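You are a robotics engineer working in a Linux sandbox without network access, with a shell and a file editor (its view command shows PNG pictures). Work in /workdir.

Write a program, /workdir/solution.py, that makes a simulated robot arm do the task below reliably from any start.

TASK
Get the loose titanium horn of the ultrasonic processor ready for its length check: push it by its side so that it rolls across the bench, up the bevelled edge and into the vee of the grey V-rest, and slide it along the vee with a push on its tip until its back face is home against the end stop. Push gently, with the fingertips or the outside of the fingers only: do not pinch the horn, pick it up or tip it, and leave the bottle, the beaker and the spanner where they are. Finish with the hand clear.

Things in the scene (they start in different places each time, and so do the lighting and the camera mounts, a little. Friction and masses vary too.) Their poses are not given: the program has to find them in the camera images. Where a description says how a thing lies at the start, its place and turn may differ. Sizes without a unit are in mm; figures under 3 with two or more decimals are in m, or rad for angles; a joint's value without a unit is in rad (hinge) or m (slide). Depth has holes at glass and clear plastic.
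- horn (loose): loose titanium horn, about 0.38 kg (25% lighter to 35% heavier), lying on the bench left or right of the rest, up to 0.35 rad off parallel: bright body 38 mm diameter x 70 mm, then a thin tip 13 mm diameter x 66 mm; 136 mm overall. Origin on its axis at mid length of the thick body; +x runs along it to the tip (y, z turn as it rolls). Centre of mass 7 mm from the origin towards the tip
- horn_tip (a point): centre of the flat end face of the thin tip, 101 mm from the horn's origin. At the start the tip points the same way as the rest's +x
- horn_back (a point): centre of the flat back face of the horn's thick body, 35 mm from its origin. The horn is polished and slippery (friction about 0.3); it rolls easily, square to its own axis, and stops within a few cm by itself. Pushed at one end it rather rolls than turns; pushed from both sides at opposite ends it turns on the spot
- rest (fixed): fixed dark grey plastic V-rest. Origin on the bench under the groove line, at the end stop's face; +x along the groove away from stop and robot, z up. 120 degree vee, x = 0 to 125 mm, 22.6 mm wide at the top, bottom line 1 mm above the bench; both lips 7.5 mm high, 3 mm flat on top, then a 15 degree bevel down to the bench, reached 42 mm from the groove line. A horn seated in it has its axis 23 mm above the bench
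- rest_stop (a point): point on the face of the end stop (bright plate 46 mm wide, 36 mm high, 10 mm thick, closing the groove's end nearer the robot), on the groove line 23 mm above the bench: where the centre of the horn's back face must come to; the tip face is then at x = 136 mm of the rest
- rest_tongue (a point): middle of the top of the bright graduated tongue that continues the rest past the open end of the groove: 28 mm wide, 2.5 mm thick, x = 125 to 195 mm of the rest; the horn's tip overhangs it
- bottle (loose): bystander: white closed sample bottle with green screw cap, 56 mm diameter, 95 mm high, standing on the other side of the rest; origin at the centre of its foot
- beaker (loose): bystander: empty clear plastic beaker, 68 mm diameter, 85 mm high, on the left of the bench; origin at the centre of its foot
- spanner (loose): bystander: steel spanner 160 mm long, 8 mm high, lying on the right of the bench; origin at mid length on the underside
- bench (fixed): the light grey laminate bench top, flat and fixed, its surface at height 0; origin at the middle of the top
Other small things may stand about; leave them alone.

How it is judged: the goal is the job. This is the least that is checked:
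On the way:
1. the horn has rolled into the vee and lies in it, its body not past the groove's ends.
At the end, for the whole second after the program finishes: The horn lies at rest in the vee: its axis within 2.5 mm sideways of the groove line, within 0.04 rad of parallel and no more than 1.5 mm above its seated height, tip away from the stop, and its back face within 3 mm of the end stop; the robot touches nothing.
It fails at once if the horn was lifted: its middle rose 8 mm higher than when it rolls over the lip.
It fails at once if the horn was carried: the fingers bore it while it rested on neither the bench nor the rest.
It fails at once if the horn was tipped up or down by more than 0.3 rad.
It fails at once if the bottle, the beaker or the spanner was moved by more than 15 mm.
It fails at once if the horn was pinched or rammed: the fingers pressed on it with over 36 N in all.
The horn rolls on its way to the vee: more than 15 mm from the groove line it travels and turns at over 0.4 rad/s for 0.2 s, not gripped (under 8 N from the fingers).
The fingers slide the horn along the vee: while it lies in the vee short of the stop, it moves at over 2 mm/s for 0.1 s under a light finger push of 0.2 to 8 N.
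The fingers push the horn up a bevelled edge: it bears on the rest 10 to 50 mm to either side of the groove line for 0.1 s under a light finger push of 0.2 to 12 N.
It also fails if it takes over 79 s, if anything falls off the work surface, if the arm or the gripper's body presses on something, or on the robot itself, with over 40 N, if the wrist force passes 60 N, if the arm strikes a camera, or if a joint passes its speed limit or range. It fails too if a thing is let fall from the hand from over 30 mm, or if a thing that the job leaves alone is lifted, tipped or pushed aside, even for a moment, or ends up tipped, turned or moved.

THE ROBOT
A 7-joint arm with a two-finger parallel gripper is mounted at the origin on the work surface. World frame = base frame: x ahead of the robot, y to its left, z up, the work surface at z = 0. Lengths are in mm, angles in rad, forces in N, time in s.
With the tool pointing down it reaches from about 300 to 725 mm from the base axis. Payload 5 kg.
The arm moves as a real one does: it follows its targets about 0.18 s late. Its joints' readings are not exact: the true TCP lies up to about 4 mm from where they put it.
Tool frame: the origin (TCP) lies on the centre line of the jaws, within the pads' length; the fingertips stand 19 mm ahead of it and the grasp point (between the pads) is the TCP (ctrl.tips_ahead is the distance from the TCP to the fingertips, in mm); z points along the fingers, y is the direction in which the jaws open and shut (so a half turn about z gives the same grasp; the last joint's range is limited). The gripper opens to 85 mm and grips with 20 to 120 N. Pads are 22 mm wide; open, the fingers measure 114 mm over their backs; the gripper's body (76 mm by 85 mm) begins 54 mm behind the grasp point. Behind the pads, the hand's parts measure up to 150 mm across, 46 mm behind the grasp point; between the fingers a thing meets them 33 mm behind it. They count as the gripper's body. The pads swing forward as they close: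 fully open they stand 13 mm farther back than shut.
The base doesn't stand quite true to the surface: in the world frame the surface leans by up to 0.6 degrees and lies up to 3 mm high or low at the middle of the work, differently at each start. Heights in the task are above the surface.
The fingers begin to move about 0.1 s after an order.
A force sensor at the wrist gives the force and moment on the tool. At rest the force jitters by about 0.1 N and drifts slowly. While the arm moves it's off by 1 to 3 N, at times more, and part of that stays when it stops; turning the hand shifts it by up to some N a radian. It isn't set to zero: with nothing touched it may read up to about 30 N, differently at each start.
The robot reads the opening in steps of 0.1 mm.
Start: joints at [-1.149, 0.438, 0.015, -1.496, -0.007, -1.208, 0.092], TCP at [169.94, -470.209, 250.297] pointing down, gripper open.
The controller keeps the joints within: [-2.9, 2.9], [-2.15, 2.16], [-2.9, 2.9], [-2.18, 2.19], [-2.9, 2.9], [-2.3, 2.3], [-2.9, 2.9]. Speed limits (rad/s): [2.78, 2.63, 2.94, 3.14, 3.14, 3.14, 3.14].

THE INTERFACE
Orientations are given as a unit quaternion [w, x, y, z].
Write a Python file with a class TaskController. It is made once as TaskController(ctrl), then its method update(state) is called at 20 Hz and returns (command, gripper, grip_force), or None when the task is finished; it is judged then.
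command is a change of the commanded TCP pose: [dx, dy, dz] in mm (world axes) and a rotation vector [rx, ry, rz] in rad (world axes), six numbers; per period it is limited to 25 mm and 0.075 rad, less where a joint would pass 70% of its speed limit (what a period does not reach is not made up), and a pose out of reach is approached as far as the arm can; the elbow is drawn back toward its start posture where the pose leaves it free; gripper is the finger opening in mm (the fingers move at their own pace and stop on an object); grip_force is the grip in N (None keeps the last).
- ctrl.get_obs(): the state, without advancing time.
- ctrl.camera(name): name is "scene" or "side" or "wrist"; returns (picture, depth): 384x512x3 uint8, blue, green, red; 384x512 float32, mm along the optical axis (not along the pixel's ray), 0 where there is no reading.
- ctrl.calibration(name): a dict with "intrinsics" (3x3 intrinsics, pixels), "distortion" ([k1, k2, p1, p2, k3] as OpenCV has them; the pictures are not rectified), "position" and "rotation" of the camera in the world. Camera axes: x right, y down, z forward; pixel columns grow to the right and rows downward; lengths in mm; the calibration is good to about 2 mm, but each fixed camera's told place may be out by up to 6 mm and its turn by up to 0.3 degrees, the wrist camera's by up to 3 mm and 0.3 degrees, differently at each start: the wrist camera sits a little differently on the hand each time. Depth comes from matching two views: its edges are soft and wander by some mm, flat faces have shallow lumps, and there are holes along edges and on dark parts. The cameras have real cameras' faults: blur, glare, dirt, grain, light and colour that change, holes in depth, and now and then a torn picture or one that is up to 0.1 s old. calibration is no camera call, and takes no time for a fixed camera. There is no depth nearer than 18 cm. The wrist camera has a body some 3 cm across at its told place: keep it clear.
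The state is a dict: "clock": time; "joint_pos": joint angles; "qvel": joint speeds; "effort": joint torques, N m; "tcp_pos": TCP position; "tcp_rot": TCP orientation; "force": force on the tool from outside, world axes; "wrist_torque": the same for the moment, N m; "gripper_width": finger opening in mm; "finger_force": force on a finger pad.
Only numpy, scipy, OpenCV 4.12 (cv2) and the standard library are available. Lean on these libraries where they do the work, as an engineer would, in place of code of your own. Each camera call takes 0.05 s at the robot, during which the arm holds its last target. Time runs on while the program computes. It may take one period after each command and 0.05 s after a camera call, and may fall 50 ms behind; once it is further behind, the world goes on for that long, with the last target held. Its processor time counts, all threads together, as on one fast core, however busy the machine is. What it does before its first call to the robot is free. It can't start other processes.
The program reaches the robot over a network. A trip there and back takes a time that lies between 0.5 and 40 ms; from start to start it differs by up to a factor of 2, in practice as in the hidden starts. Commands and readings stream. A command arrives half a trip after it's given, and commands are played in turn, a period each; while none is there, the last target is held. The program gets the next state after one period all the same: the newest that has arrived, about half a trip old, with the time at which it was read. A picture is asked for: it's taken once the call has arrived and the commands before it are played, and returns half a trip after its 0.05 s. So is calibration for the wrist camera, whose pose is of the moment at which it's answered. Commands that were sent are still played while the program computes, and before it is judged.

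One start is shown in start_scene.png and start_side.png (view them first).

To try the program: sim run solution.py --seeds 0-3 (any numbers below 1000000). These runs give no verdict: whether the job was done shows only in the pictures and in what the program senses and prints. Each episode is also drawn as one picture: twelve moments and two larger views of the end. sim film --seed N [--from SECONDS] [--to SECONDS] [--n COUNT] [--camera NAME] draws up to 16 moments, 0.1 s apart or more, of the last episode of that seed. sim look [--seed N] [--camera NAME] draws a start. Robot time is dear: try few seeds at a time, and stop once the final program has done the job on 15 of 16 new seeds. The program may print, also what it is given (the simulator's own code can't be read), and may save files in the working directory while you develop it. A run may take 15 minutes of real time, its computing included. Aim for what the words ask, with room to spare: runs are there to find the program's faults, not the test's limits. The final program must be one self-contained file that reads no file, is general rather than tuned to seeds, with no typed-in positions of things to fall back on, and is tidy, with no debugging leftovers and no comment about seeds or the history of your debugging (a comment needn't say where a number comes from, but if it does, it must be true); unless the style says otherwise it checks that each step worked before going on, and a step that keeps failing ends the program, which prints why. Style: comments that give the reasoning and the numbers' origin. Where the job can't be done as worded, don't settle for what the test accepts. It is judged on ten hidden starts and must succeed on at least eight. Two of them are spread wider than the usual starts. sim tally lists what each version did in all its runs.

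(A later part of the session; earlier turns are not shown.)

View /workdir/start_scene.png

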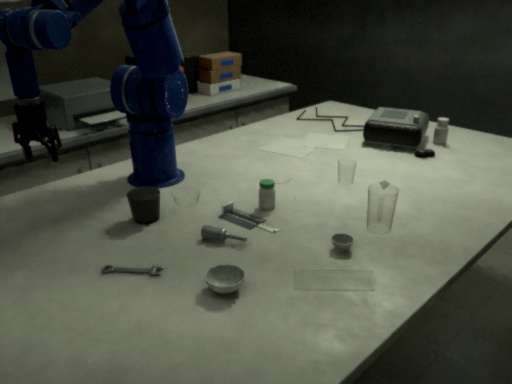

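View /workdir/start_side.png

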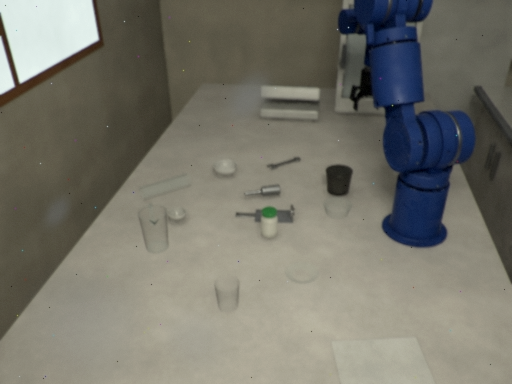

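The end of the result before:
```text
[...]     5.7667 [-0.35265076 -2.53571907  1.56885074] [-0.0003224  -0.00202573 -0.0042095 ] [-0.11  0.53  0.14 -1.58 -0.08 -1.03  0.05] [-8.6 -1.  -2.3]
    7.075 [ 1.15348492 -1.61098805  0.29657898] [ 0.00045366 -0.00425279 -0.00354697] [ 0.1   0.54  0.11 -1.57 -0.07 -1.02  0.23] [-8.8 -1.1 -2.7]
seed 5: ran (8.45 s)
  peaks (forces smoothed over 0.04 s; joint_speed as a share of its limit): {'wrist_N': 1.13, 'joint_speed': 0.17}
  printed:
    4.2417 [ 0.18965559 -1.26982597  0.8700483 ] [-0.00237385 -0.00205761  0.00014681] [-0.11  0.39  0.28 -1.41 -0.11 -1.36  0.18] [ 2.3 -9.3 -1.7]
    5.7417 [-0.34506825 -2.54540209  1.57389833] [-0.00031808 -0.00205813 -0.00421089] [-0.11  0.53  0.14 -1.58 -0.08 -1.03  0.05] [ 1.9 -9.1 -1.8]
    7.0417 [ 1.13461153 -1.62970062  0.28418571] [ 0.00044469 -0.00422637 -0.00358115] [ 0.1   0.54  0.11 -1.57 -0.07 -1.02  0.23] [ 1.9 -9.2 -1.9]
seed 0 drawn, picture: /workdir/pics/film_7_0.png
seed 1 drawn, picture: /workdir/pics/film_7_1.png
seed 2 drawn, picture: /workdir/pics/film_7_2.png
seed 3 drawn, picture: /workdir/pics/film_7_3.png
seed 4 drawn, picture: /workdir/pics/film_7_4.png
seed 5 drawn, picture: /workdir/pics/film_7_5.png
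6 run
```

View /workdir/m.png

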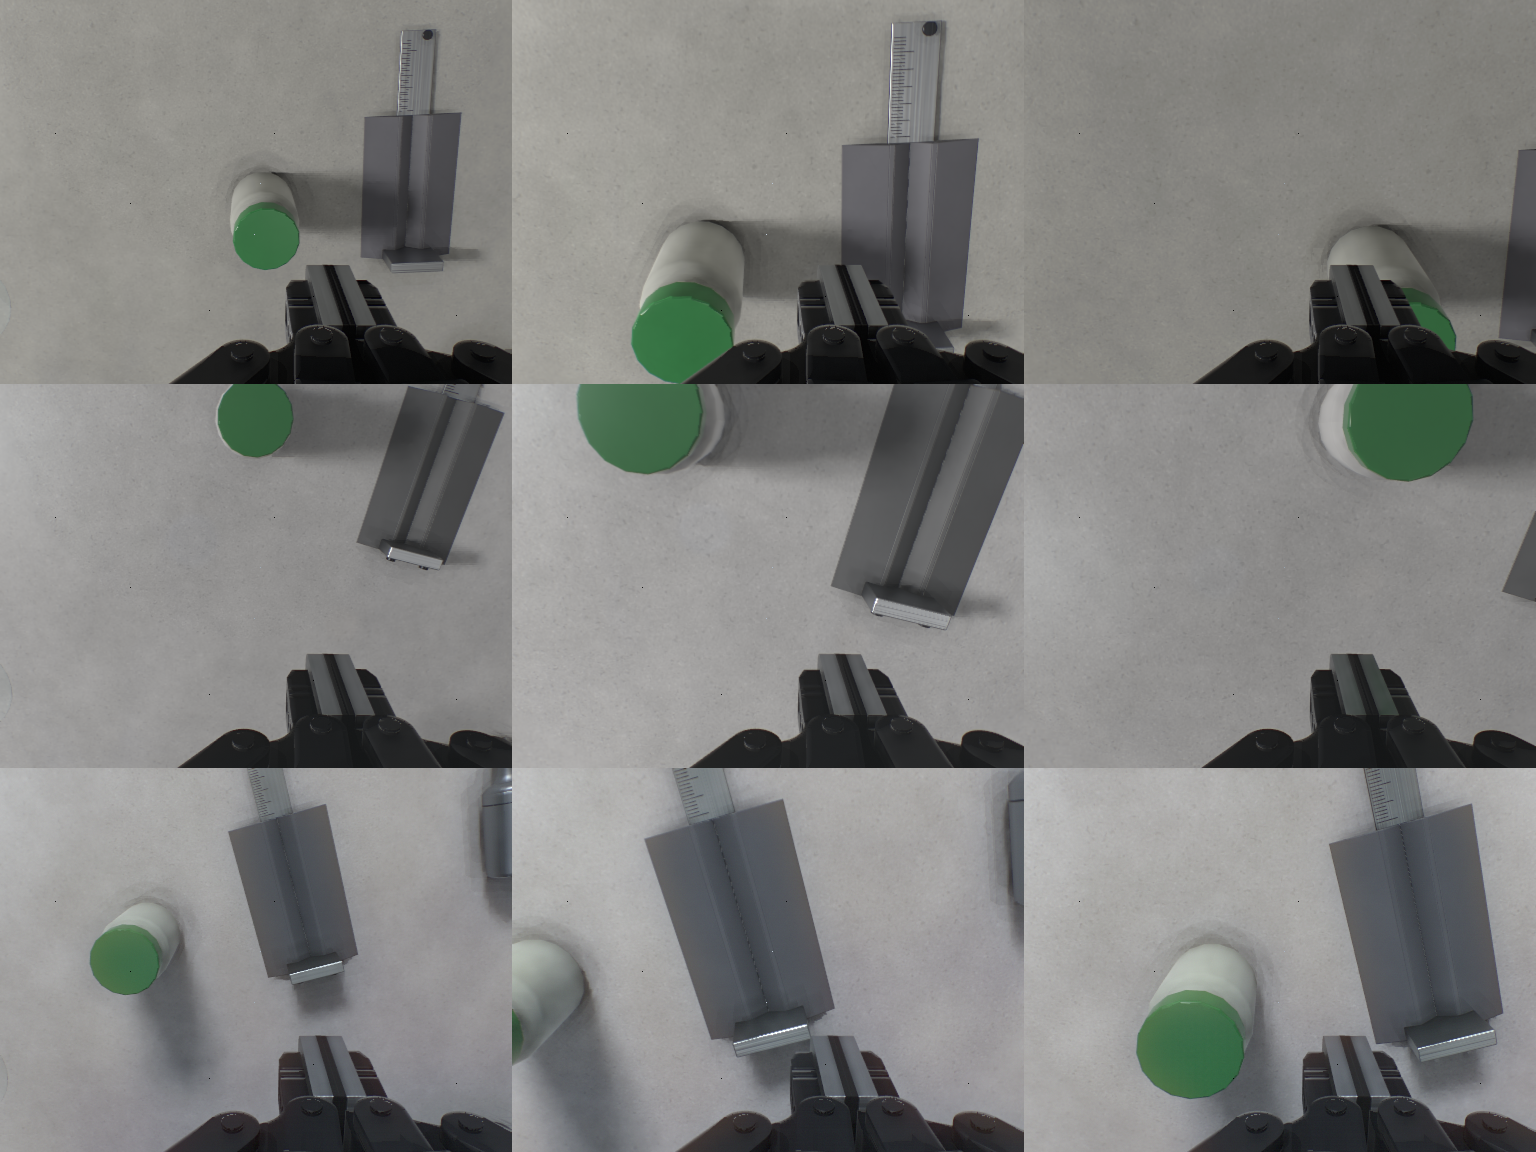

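```bash
cd /workdir; ls data; cat > vis.py <<'E'
import cv2,numpy as np,pickle
from scipy.spatial.transform import Rotation as Ro
def R(q): return Ro.from_quat([q[1],q[2],q[3],q[0]])
def cloud(s):
    c=s['cal']; K=c['intrinsics']
    u,v=np.meshgrid(np.arange(512.),np.arange(384.))
    n=cv2.undistortPoints(np.dstack([u,v]).reshape(-1,1,2),K,c['distortion']).reshape(384,512,2)
    P=np.dstack([n,np.ones((384,512))])*s['d'][...,None]
    return P@R(c['rotation']).as_matrix().T+c['position']
def proj(s,P):
    c=s['cal']; Q=(P-c['position'])@R(c['rotation']).as_matrix()
    n=Q[...,:2]/Q[...,2:]; n=n*(1+c['distortion'][0]*(n**2).sum(-1,keepdims=True))
    K=c['intrinsics']; return n*[K[0,0],K[1,1]]+K[:2,2]
def ortho(s,z=0,im=None):
    X,Y=np.meshgrid(np.arange(800,300,-1.),np.arange(300,-400,-1.),indexing='ij')
    uv=proj(s,np.dstack([X,Y,X*0+z])).astype('f4')
    return cv2.remap(s['im'] if im is None else im,uv[...,0],uv[...,1],cv2.INTER_LINEAR)
def hcol(s,lo=-10,hi=50):
    z=cloud(s)[...,2]; h=cv2.applyColorMap(np.clip((z-lo)/(hi-lo)*255,0,255).astype('u1'),cv2.COLORMAP_JET); h[s['d']==0]=0; return h
E
python3 -c "
from vis import *
rows=[]
for k in range(6):
    D=pickle.load(open(f'data/p{k}.pkl','rb'))
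    rows.append(cv2.resize(np.hstack([ortho(D[0]),ortho(D[0],0,hcol(D[0])),ortho(D[1]),ortho(D[1],0,hcol(D[1]))]),None,fx=.6,fy=.6))
cv2.imwrite('m.png',np.vstack(rows))
rows=[]
for k in range(6):
    D=pickle.load(open(f'data/p{k}.pkl','rb'))
    rows.append(np.hstack([D[3]['im'],hcol(D[3],-5,20)]))
cv2.imwrite('m2.png',np.hstack([np.vstack(rows[:3]),np.vstack(rows[3:])]))
for s in D[2:]:
    r=R(s['st']['tcp_rot']); print(r.inv().apply(s['cal']['position']-s['st']['tcp_pos']), (r.inv()*R(s['cal']['rotation'])).as_matrix().round(3))
"
```

View /workdir/m.png

View /workdir/m2.png

```text
p0.pkl
p1.pkl
p2.pkl
p3.pkl
p4.pkl
p5.pkl
[  77.68137888  -25.59609758 -122.18821929] [[-0.    -0.953 -0.303]
 [ 1.    -0.    -0.001]
 [ 0.    -0.303  0.953]]
[  77.06789508  -24.95374251 -121.16687237] [[-0.001 -0.953 -0.304]
 [ 1.    -0.001  0.   ]
 [-0.001 -0.304  0.953]]
[  77.74377456  -25.62377578 -122.54933387] [[-0.001 -0.953 -0.302]
 [ 1.    -0.001 -0.   ]
 [-0.    -0.302  0.953]]
```

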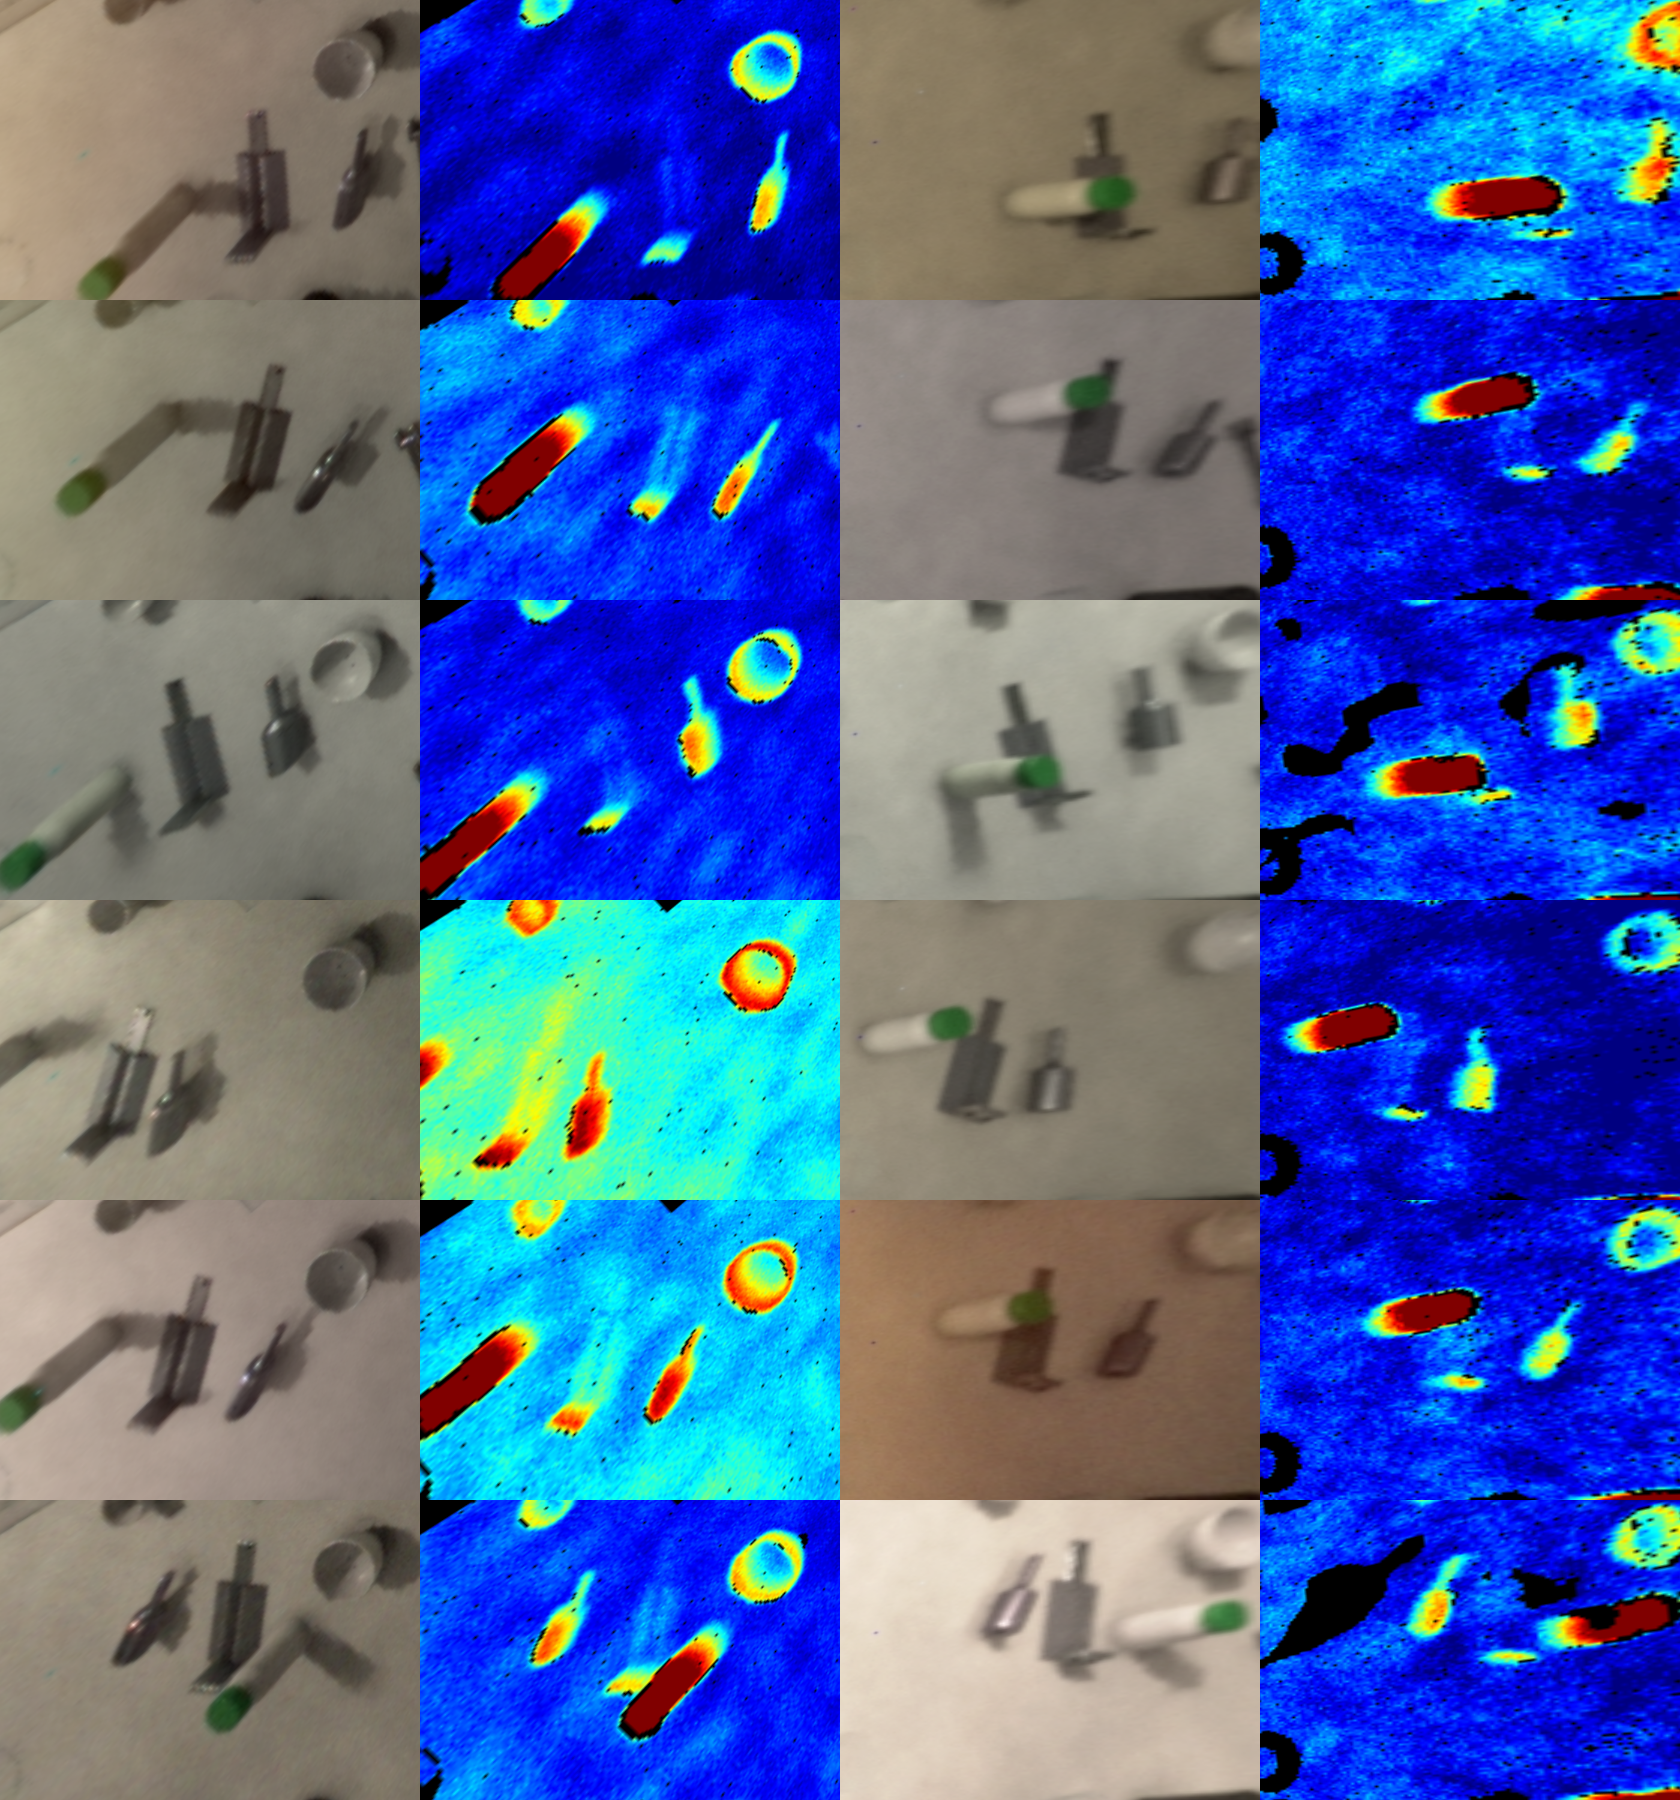

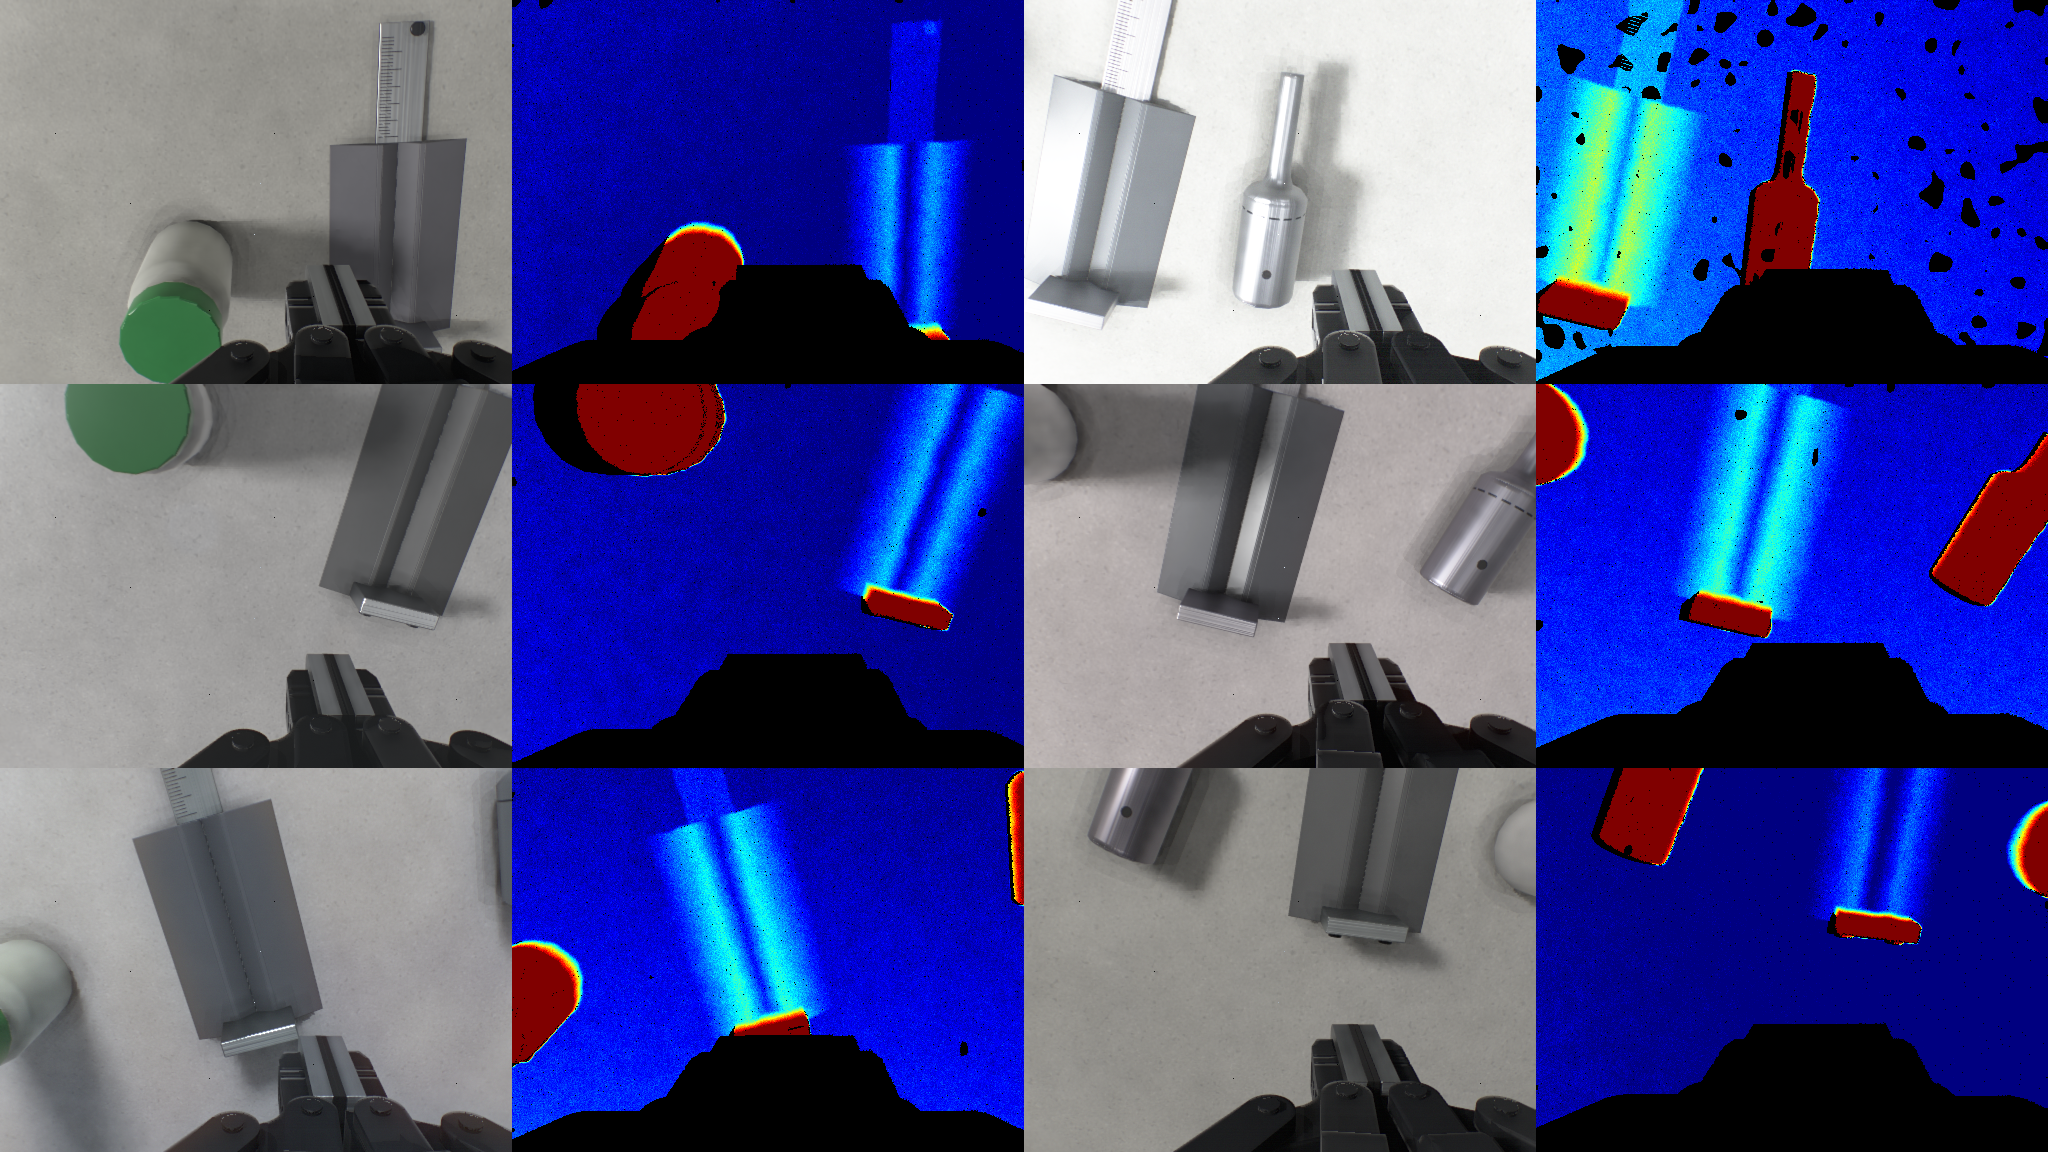

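```bash
cd /workdir; cat > probe2.py <<'E'
exec(open('/workdir/probe.py').read())
class TaskController(TaskController):
    def run(s):
        s.L=[]
        s.g=0
        yield from s.move([470,-170,380],down(0),v=400)
        s.snap('wrist')
        yield from s.move([470,110,380],down(0),v=400)
        s.snap('wrist')
        yield from s.move([470,-470,200],down(0),v=400)
        for i in range(20): yield np.zeros(6)
        s.snap('wrist')
        P=s.D[-1]; d=P['d'][100:200,200:300]; c=P['cal']; K=c['intrinsics']
        u,v=np.meshgrid(np.arange(200,300),np.arange(100,200))
        Q=np.dstack([(u-K[0,2])/K[0,0]*d,(v-K[1,2])/K[1,1]*d,d])[d>0]; W=R(c['rotation']).apply(Q)+c['position']; m=np.median(W,0); print('bench',m)
        for g in (0,60):
            s.g=g
            yield from s.move([m[0],m[1],m[2]+30-g/10],down(0))
            for i in range(6): yield np.zeros(6)
            s.snap('wrist')
            f0=s.st['force'].copy()
            for i in range(200):
                s.p[2]-=.2
                yield np.array([0,0,-.2,0,0,0])
                if s.st['force'][2]-f0[2]>3: break
            print('touch',g,s.st['gripper_width'],s.st['tcp_pos']-m,s.p-m)
            for i in range(8):
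                yield np.zeros(6); print((s.st['force']-f0).round(1),end='')
            yield from s.move(s.p+[0,0,10],down(0))
        pickle.dump((s.D,s.L),open('data/q%d.pkl'%len(os.listdir('data')),'wb'))
    def update(s,st):
        if hasattr(s,'L'): s.L.append(np.r_[st['clock'],s.p,st['tcp_pos'],st['force']])
        return super().update(st)
E
(cat probe.py; tail -n +2 probe2.py) > p2.py; sim run p2.py --seeds 6-8; ls data
python3 -c "
from vis import *
D=pickle.load(open('data/p2.pkl','rb')); s=D[3]
r=R(s['st']['tcp_rot'])
Z,Y=np.meshgrid(np.arange(-50,30,.125),np.arange(-50,50,.125),indexing='ij')
P=r.apply(np.dstack([Z*0+11,Y,Z]).reshape(-1,3)).reshape(*Z.shape,3)+s['st']['tcp_pos']
uv=proj(s,P).astype('f4'); o=cv2.remap(s['im'],uv[...,0],uv[...,1],1); o=(255*(o/255.)**.5).astype('u1')
o[::80]=(0,0,255); o[:,::80]=(0,0,255); cv2.imwrite('m.png',o)"
```

View /workdir/m.png

```text
seed 6: ran (19.05 s)
  peaks (forces smoothed over 0.04 s; joint_speed as a share of its limit): {'wrist_N': 15.05, 'joint_speed': 0.25}
  printed:
    2.3833 [-0.74580746 -2.14938369  1.03780204] [-0.00480592 -0.00069245 -0.00098619] [-0.49  0.3   0.33 -1.29 -0.1  -1.56 -0.17] [-4.7 10.4  1.1]
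    4.1 [ 0.55410766 -1.67570509  0.52800235] [-0.00013917 -0.00238241 -0.00323567] [ 0.07  0.26  0.33 -1.35 -0.09 -1.54  0.4 ] [-4.6  9.7  1.2]
    7.0667 [0.21846965 0.36387351 0.71586518] [-0.00042797 -0.00097854  0.0009658 ] [-0.8   0.84  0.19 -0.91 -0.14 -1.4  -0.65] [-4.6 10.5  1.5]
    bench [ 478.71946847 -445.86526552    1.1171224 ]
    9.7833 [ 0.58535759 -0.85428907  2.08989083] [-0.00137831 -0.00276032  0.00028654] [-0.76  0.99  0.15 -1.14 -0.15 -1.02 -0.6 ] [-4.5 10.2  1.3]
    touch 0 0.0 [ 0.36984087 -0.0514075  25.69614166] [ 0.   0.  24.2]
    [-0.9  1.3 10.2][-1.2  1.2 10.8][-1.4  1.2 12.7][-1.6  1.4 14.3][-2.1  1.6 14.4][-1.9  1.5 14.4][-2.2  1.6 14.5][-2.1  1.7 14.6]12.7 [-0.95498125  0.31899886 -2.37042094] [ 0.00112193  0.00105196 -0.00107577] [-0.76  0.99  0.15 -1.14 -0.15 -1.02 -0.6 ] [-5.2 10.2  1.2]
    13.35 [ 0.04622667 -0.48881924  1.37240886] [-3.83632496e-04 -9.03098163e-04  1.52151120e-05] [-0.76  1.    0.15 -1.14 -0.15 -1.01 -0.6 ] [-4.5  9.9  1. ]
    touch 60 60.006 [ 0.39245882 -0.31703588 13.85621431] [ 0.   0.  12.4]
    [-0.   1.3 10.5][-0.4  1.7 11.2][-0.8  2.2 11.6][-1.   2.3 12. ][-1.1  2.5 12. ][-1.4  2.6 11.9][-1.4  2.6 12.1][-1.2  2.5 12.1]17.7167 [-0.66243138 -0.22060713 -1.93424268] [-2.94291437e-04  7.87644685e-04  9.44202567e-05] [-0.76  1.01  0.15 -1.15 -0.15 -1.   -0.6 ] [-4.  10.1  1.2]
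seed 7: ran (18.57 s)
  peaks (forces smoothed over 0.04 s; joint_speed as a share of its limit): {'wrist_N': 12.06, 'joint_speed': 0.25}
  printed:
    2.3917 [-0.77237639 -2.26695711  1.07132136] [-0.00501633 -0.00072131 -0.00110574] [-0.49  0.3   0.33 -1.29 -0.1  -1.56 -0.17] [ 2.  -7.   0.6]
    4.1 [ 0.58046278 -1.82355048  0.56206719] [-0.0003505  -0.00253362 -0.00360345] [ 0.08  0.26  0.33 -1.35 -0.09 -1.54  0.4 ] [ 1.6 -7.5  0.7]
    7.0583 [0.20387981 0.31346219 0.73139715] [-0.00046617 -0.00102452  0.00097516] [-0.8   0.84  0.19 -0.91 -0.14 -1.4  -0.65] [ 1.6 -7.1  1.1]
    bench [ 477.41639333 -445.9688078    -4.22342485]
    9.8167 [ 0.56169969 -0.84179857  1.98700236] [-0.0013348  -0.00270758  0.00027763] [-0.76  1.    0.15 -1.15 -0.15 -1.01 -0.6 ] [ 1.7 -7.3  0.9]
    touch 0 -0.0 [ 0.17679107 -0.08276028 26.29333603] [ 0.  0. 25.]
    [-1.2  0.3  8.4][-1.4  0.5  9.5][-1.9  0.6 10.3][-2.1  0.7 11.1][-2.3  0.8 11.6][-2.3  1.  11.6][-2.2  1.  11.7][-2.5  1.1 11.9]12.5333 [-1.04283191  0.1659946  -2.15833409] [ 0.00066282  0.00119902 -0.00077228] [-0.76  0.99  0.15 -1.15 -0.15 -1.01 -0.6 ] [ 1.9 -7.4  1. ]
    13.1833 [0.20691461 0.02013668 1.12341959] [ 0.00101356 -0.00160861 -0.00077883] [-0.76  1.01  0.15 -1.15 -0.15 -1.   -0.6 ] [ 1.8 -7.1  0.8]
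    touch 60 60.006 [ 0.07109942 -0.03510654 14.77101799] [ 0.   0.  13.6]
    [-0.1  0.9 10.5][-0.1  1.3 11.2][-0.   1.  11.3][-0.1  1.1 11.3][-0.   1.1 11.3][-0.1  1.  11.2][-0.2  1.2 11.3][-0.   1.2 11.4]17.2417 [-0.85286964 -0.04592428 -1.78917306] [-1.35177417e-05  9.93968038e-04  3.64282826e-05] [-0.76  1.01  0.15 -1.15 -0.15 -0.99 -0.6 ] [ 2.3 -7.2  1.1]
seed 8: ran (18.72 s)
  peaks (forces smoothed over 0.04 s; joint_speed as a share of its limit): {'wrist_N': 12.29, 'joint_speed': 0.25}
  printed:
    2.3917 [-0.77160185 -2.24910187  1.06557533] [-0.00503136 -0.00066892 -0.00106198] [-0.49  0.3   0.33 -1.29 -0.1  -1.56 -0.17] [0.8 0.6 6.2]
    4.0917 [ 0.58731637 -1.8131596   0.55821874] [-0.00035037 -0.00250733 -0.00360514] [ 0.08  0.26  0.33 -1.35 -0.09 -1.54  0.4 ] [0.  0.7 6.3]
    7.0417 [0.19802251 0.32364957 0.73258697] [-0.00047288 -0.00097957  0.00098677] [-0.8   0.84  0.19 -0.91 -0.14 -1.4  -0.65] [0.6 0.8 6.5]
    bench [ 478.11606727 -446.62592283   -1.30599522]
    9.7417 [ 0.5982939  -0.83850436  2.09539579] [-0.00140304 -0.00276026  0.0003432 ] [-0.76  0.99  0.15 -1.14 -0.15 -1.01 -0.6 ] [0.2 0.8 6.6]
    touch 0 0.0 [ 0.3438925  -0.44235914 19.40389226] [ 0.   0.  17.8]
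    [ 0.2  2.  12. ][ 0.   2.2 12. ][ 0.   2.2 11.8][-0.   2.1 11.9][ 0.   2.2 11.9][ 0.1  2.  11.7][ 0.   2.  11.7][ 0.  2. 12.]14.2417 [-0.76423895 -0.31673718 -1.75406521] [-5.42719863e-04  9.21179455e-04 -8.94686734e-05] [-0.76  1.    0.15 -1.14 -0.15 -1.01 -0.6 ] [0.9 0.5 6.6]
    14.8417 [-0.62439586 -0.51879121  3.36794032] [-1.29026886e-03  3.62723665e-04 -7.91578492e-05] [-0.76  1.    0.15 -1.14 -0.15 -1.01 -0.6 ] [0.3 0.6 6.3]
    touch 60 60.006 [ 0.25866278 -0.22100711 21.04059629] [ 0.   0.  19.6]
    [-1.8  0.8  9.5][-1.9  0.7 10.5][-2.   0.9 10.7][-2.2  0.7 11.7][-2.3  0.8 12.6][-2.5  0.9 12.4][-2.3  0.8 12.5][-2.2  0.6 12.4]17.3917 [-0.47485799 -0.40049805 -1.73161435] [-5.20213118e-04  2.32063533e-04  4.30061699e-05] [-0.76  1.    0.15 -1.14 -0.15 -1.01 -0.6 ] [0.8 1.1 6.6]
seed 6 drawn, picture: /workdir/pics/film_10_6.png
seed 7 drawn, picture: /workdir/pics/film_10_7.png
seed 8 drawn, picture: /workdir/pics/film_10_8.png
3 run
p0.pkl
p1.pkl
p2.pkl
p3.pkl
p4.pkl
p5.pkl
q6.pkl
q7.pkl
q8.pkl
```

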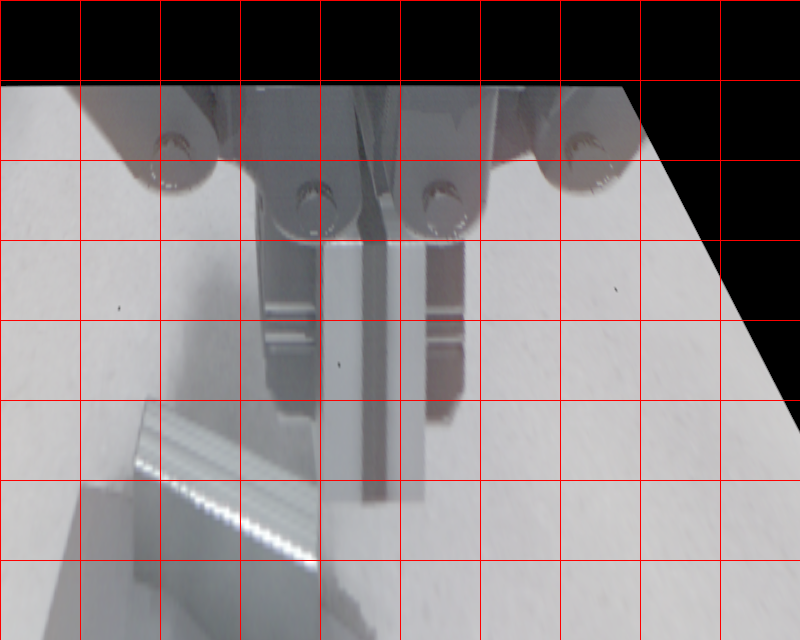

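```bash
cd /workdir; python3 -c "
from vis import *
rows=[]
for k in (6,7,8):
    D,L=pickle.load(open(f'data/q{k}.pkl','rb'))
    rows.append(np.hstack([D[0]['im'],hcol(D[0],-5,40),D[1]['im'],D[2]['im']]))
cv2.imwrite('m.png',np.vstack(rows))
L=np.array(L); np.set_printoptions(suppress=True,precision=2,linewidth=150)
i=np.searchsorted(L[:,0],6.3)
for r in L[i:i+36:2]: print(r[0].round(2),r[4:7]-r[1:4],r[7:])
i=np.searchsorted(L[:,0],9.0)
for r in L[i:i+60:2]: print(r[0].round(2),r[3].round(1),r[4:7]-r[1:4],r[7:])
"; python3 -c "import matplotlib"
```

View /workdir/m.png

```text
6.32 [-1.62 40.05 12.93] [-4.54 10.83  0.82]
6.42 [-1.78 30.43  9.56] [-4.23 11.04  1.85]
6.52 [-1.84 19.8   5.73] [-5.06 10.09  0.33]
6.62 [-1.89  8.89  1.71] [-4.52  8.48  0.15]
6.72 [-1.91  2.67 -0.42] [-4.52 10.11  1.23]
6.82 [-0.69  1.22 -0.26] [-4.11 10.22  1.59]
6.92 [0.15 1.01 0.38] [-4.51 10.02  1.37]
7.02 [0.26 0.6  0.65] [-4.62 10.32  1.32]
7.12 [0.15 0.17 0.72] [-4.62 10.64  1.23]
7.22 [ 0.1  -0.1   0.66] [-4.55 10.33  1.12]
7.32 [ 0.14 -0.28  0.61] [-4.76 10.49  1.34]
7.42 [ 0.21 -0.43  0.57] [-4.48 10.51  1.38]
7.52 [ 0.3  -0.55  0.55] [-4.4  10.09  1.17]
7.62 [ 0.4  -0.63  0.51] [-4.55 10.1   1.18]
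7.72 [ 0.49 -0.73  0.49] [-4.39 10.19  1.47]
7.82 [ 0.58 -0.82  0.47] [-4.41 10.23  1.22]
7.92 [ 0.64 -0.91  0.43] [-4.62 10.2   1.19]
8.02 [ 0.72 -0.98  0.41] [-4.48 10.34  1.2 ]
9.03 53.3 [-2.37 -8.15 46.54] [-3.7  10.11  2.32]
9.13 39.7 [-1.97 -6.71 39.03] [-4.72 10.08  1.72]
9.23 32.1 [-1.47 -4.63 28.16] [-4.48  8.21  0.58]
9.33 31.1 [-0.77 -2.46 14.96] [-3.02 10.07  0.38]
9.43 31.1 [-0.76 -1.37  6.09] [-4.   10.62  0.14]
9.53 31.1 [-0.61 -1.18  2.69] [-4.68 10.09  1.44]
9.63 31.1 [ 0.18 -1.05  2.23] [-4.32 10.2   1.25]
9.73 31.1 [ 0.57 -0.89  2.13] [-4.81 10.28  1.18]
9.83 31.1 [ 0.59 -0.85  2.07] [-4.5  10.18  1.28]
9.93 31.1 [ 0.35 -0.68  1.41] [-4.76 10.33  1.51]
10.03 31.1 [ 0.06 -0.39  0.6 ] [-4.21 10.25  1.1 ]
10.25 30.9 [-0.01 -0.28  0.53] [-4.63 10.38  1.27]
10.35 30.5 [ 0.02 -0.3   0.93] [-4.7  10.52  1.1 ]
10.45 30.1 [ 0.15 -0.38  1.34] [-4.56 10.48  1.26]
10.55 29.7 [ 0.3  -0.5   1.73] [-4.43 10.48  1.35]
10.65 29.3 [ 0.48 -0.61  2.06] [-4.44  9.92  1.49]
10.75 28.9 [ 0.37 -0.46  1.62] [-4.53  9.56  1.18]
10.85 28.5 [-0.15  0.08  0.89] [-4.42 10.12  1.35]
10.95 28.1 [-0.19  0.13  0.86] [-4.75 10.16  1.33]
11.05 27.7 [-0.04  0.07  1.07] [-4.82 10.22  1.45]
11.15 27.3 [0.08 0.01 1.24] [-4.35 10.2   1.22]
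11.25 26.9 [ 0.15 -0.01  1.29] [-4.64 10.12  1.16]
11.35 26.5 [ 0.2  -0.02  1.28] [-4.5  10.29  1.28]
11.45 26.1 [ 0.27 -0.02  1.31] [-4.59 10.08  1.22]
11.55 25.7 [ 0.34 -0.04  1.34] [-4.46 10.19  1.55]
11.65 25.3 [ 0.37 -0.05  1.5 ] [-5.12 11.08  9.78]
11.75 25.3 [ 0.4  -0.09  1.47] [-5.72 11.61 12.31]
11.85 25.3 [ 0.47 -0.13  1.43] [-6.17 11.9  15.75]
11.95 25.3 [ 0.47 -0.14  1.44] [-6.48 11.96 15.89]
12.05 25.3 [ 0.47 -0.15  1.43] [-6.68 12.2  16.05]
Traceback (most recent call last):
  File "<string>", line 1, in <module>
    import matplotlib
ModuleNotFoundError: No module named 'matplotlib'
```

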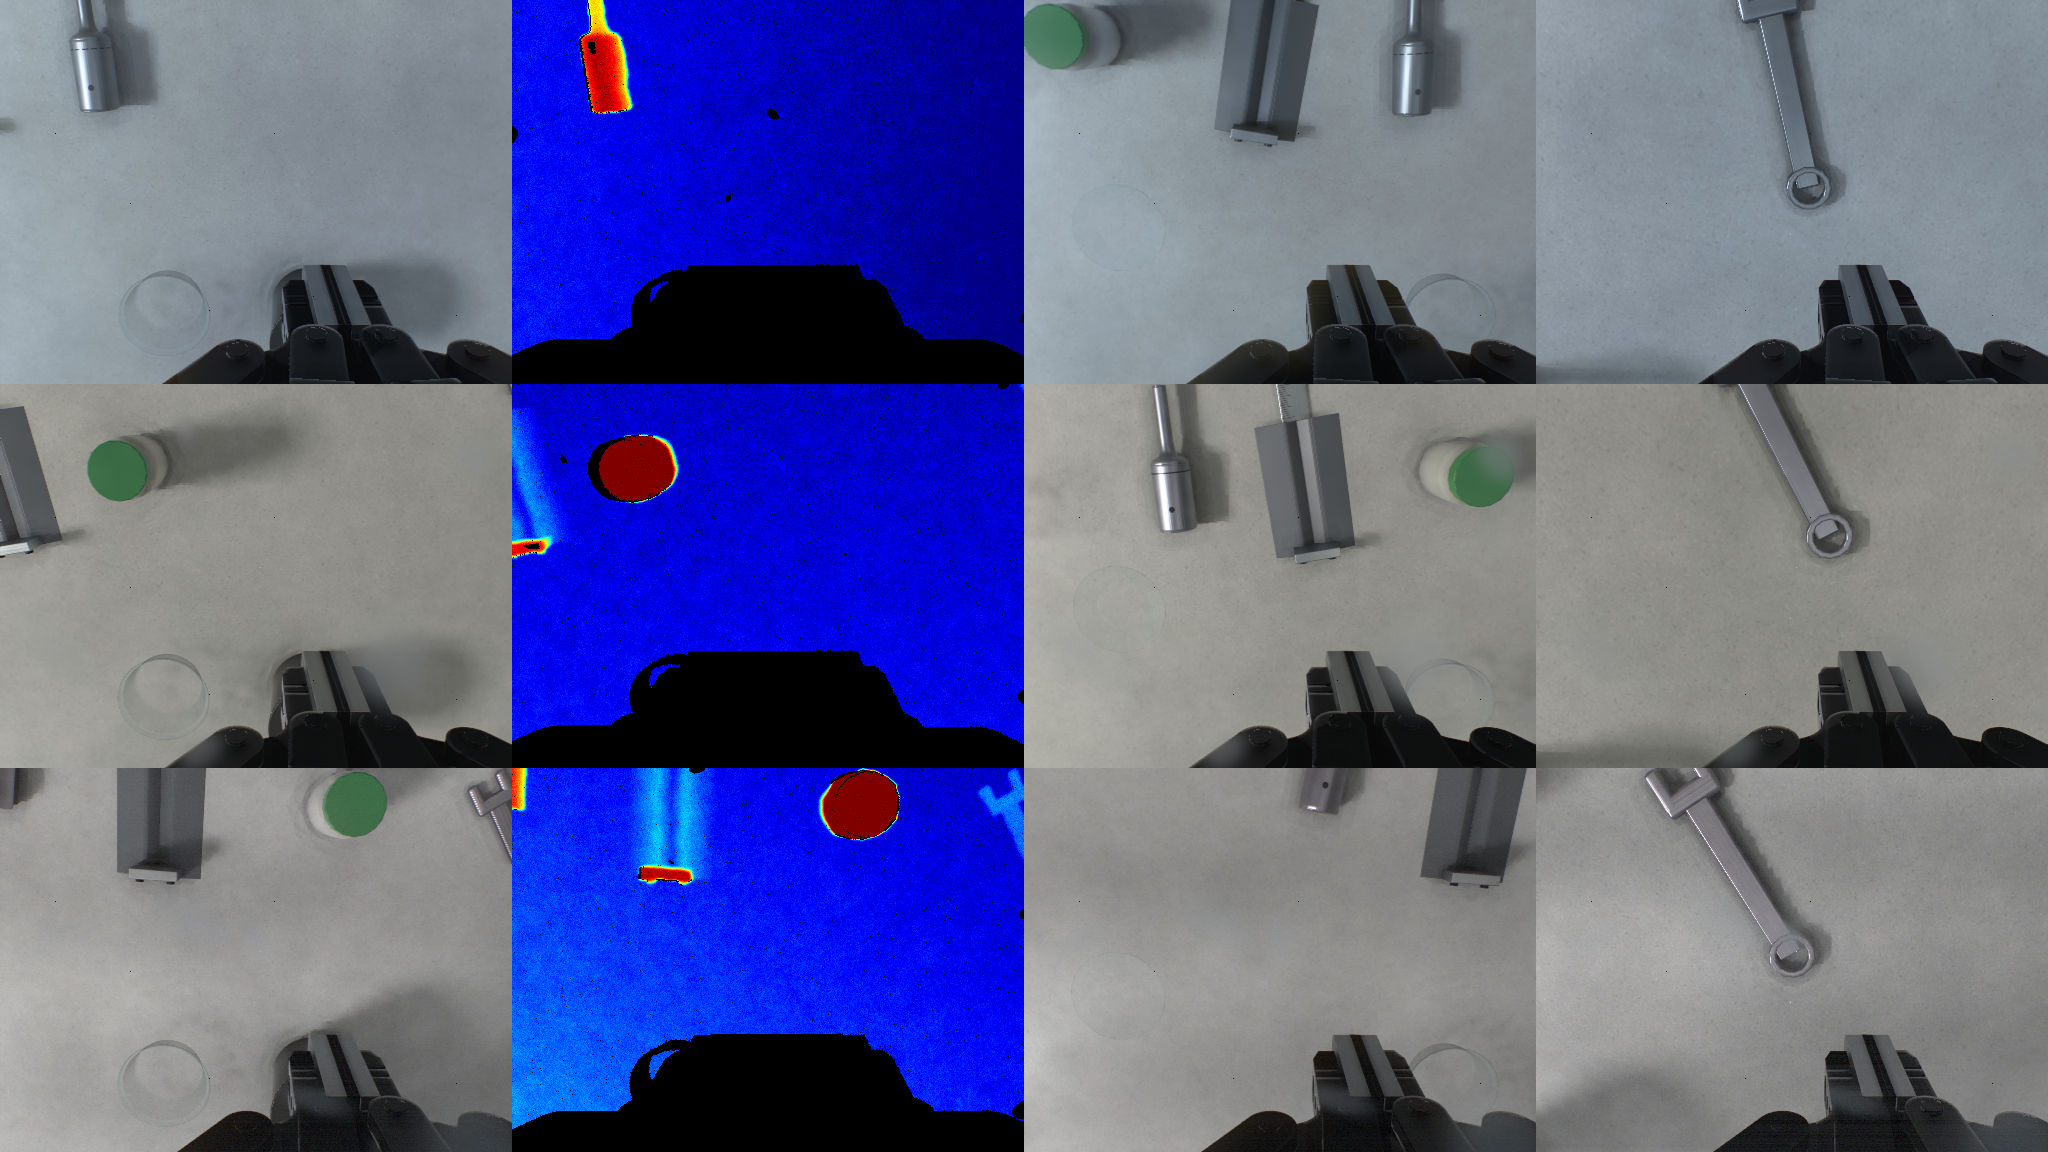

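```bash
cd /workdir; cat > prof.py <<'E'
from vis import *
from scipy import ndimage as ni
np.set_printoptions(suppress=True,precision=1,linewidth=200)
def plane(P):
    m=np.abs(P[:,2]-np.median(P[:,2]))<6
    for t in (3,1.5,1.2):
        c=np.linalg.lstsq(np.c_[P[m,:2],np.ones(m.sum())],P[m,2],rcond=None)[0]; m=np.abs(P[:,2]-P[:,:2]@c[:2]-c[2])<t
    return c
out=[]
for s in (pickle.load(open('data/p3.pkl','rb'))[3],pickle.load(open('data/q7.pkl','rb'))[0][1]):
    P=cloud(s); v=s['d']>0; c=plane(P[v]); P[...,2]-=P[...,:2]@c[:2]+c[2]
    lab,n=ni.label(v&(P[...,2]>14))
    for i in range(1,n+1):
        Q=P[lab==i]
        if len(Q)<300: continue
        m=Q[:,:2].mean(0); V=np.linalg.svd(Q[:,:2]-m,full_matrices=False)[2]; A=(Q[:,:2]-m)@V.T
        print(len(Q),np.ptp(A,axis=0),np.percentile(Q[:,2],[50,95]))
        if 100<np.ptp(A[:,0])<170:
            im=np.zeros((450,900,3),'u1')
            for a,q in zip(A,Q):
                cv2.circle(im,(int(450+a[0]*4),int(120+a[1]*4)),1,(255,int(q[2]*6),0),-1)
                cv2.circle(im,(int(450+a[0]*4),int(440-q[2]*4)),1,(0,255,255),-1)
            im[:,10::40]//=2; im[:,10::40]+=60; im[::40]//=2; im[::40]+=60
            out.append(im)
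cv2.imwrite('m.png',np.vstack(out))
E
python3 prof.py
```

View /workdir/m.png

```text
7360 [130.   40.4] [30.7 37.9]
2674 [47.  21.7] [32.1 36.4]
3731 [139.1  39.4] [32.5 37.8]
4822 [92.8 62.5] [93.7 96.1]
692 [48.7 19.5] [34.4 37.3]
```

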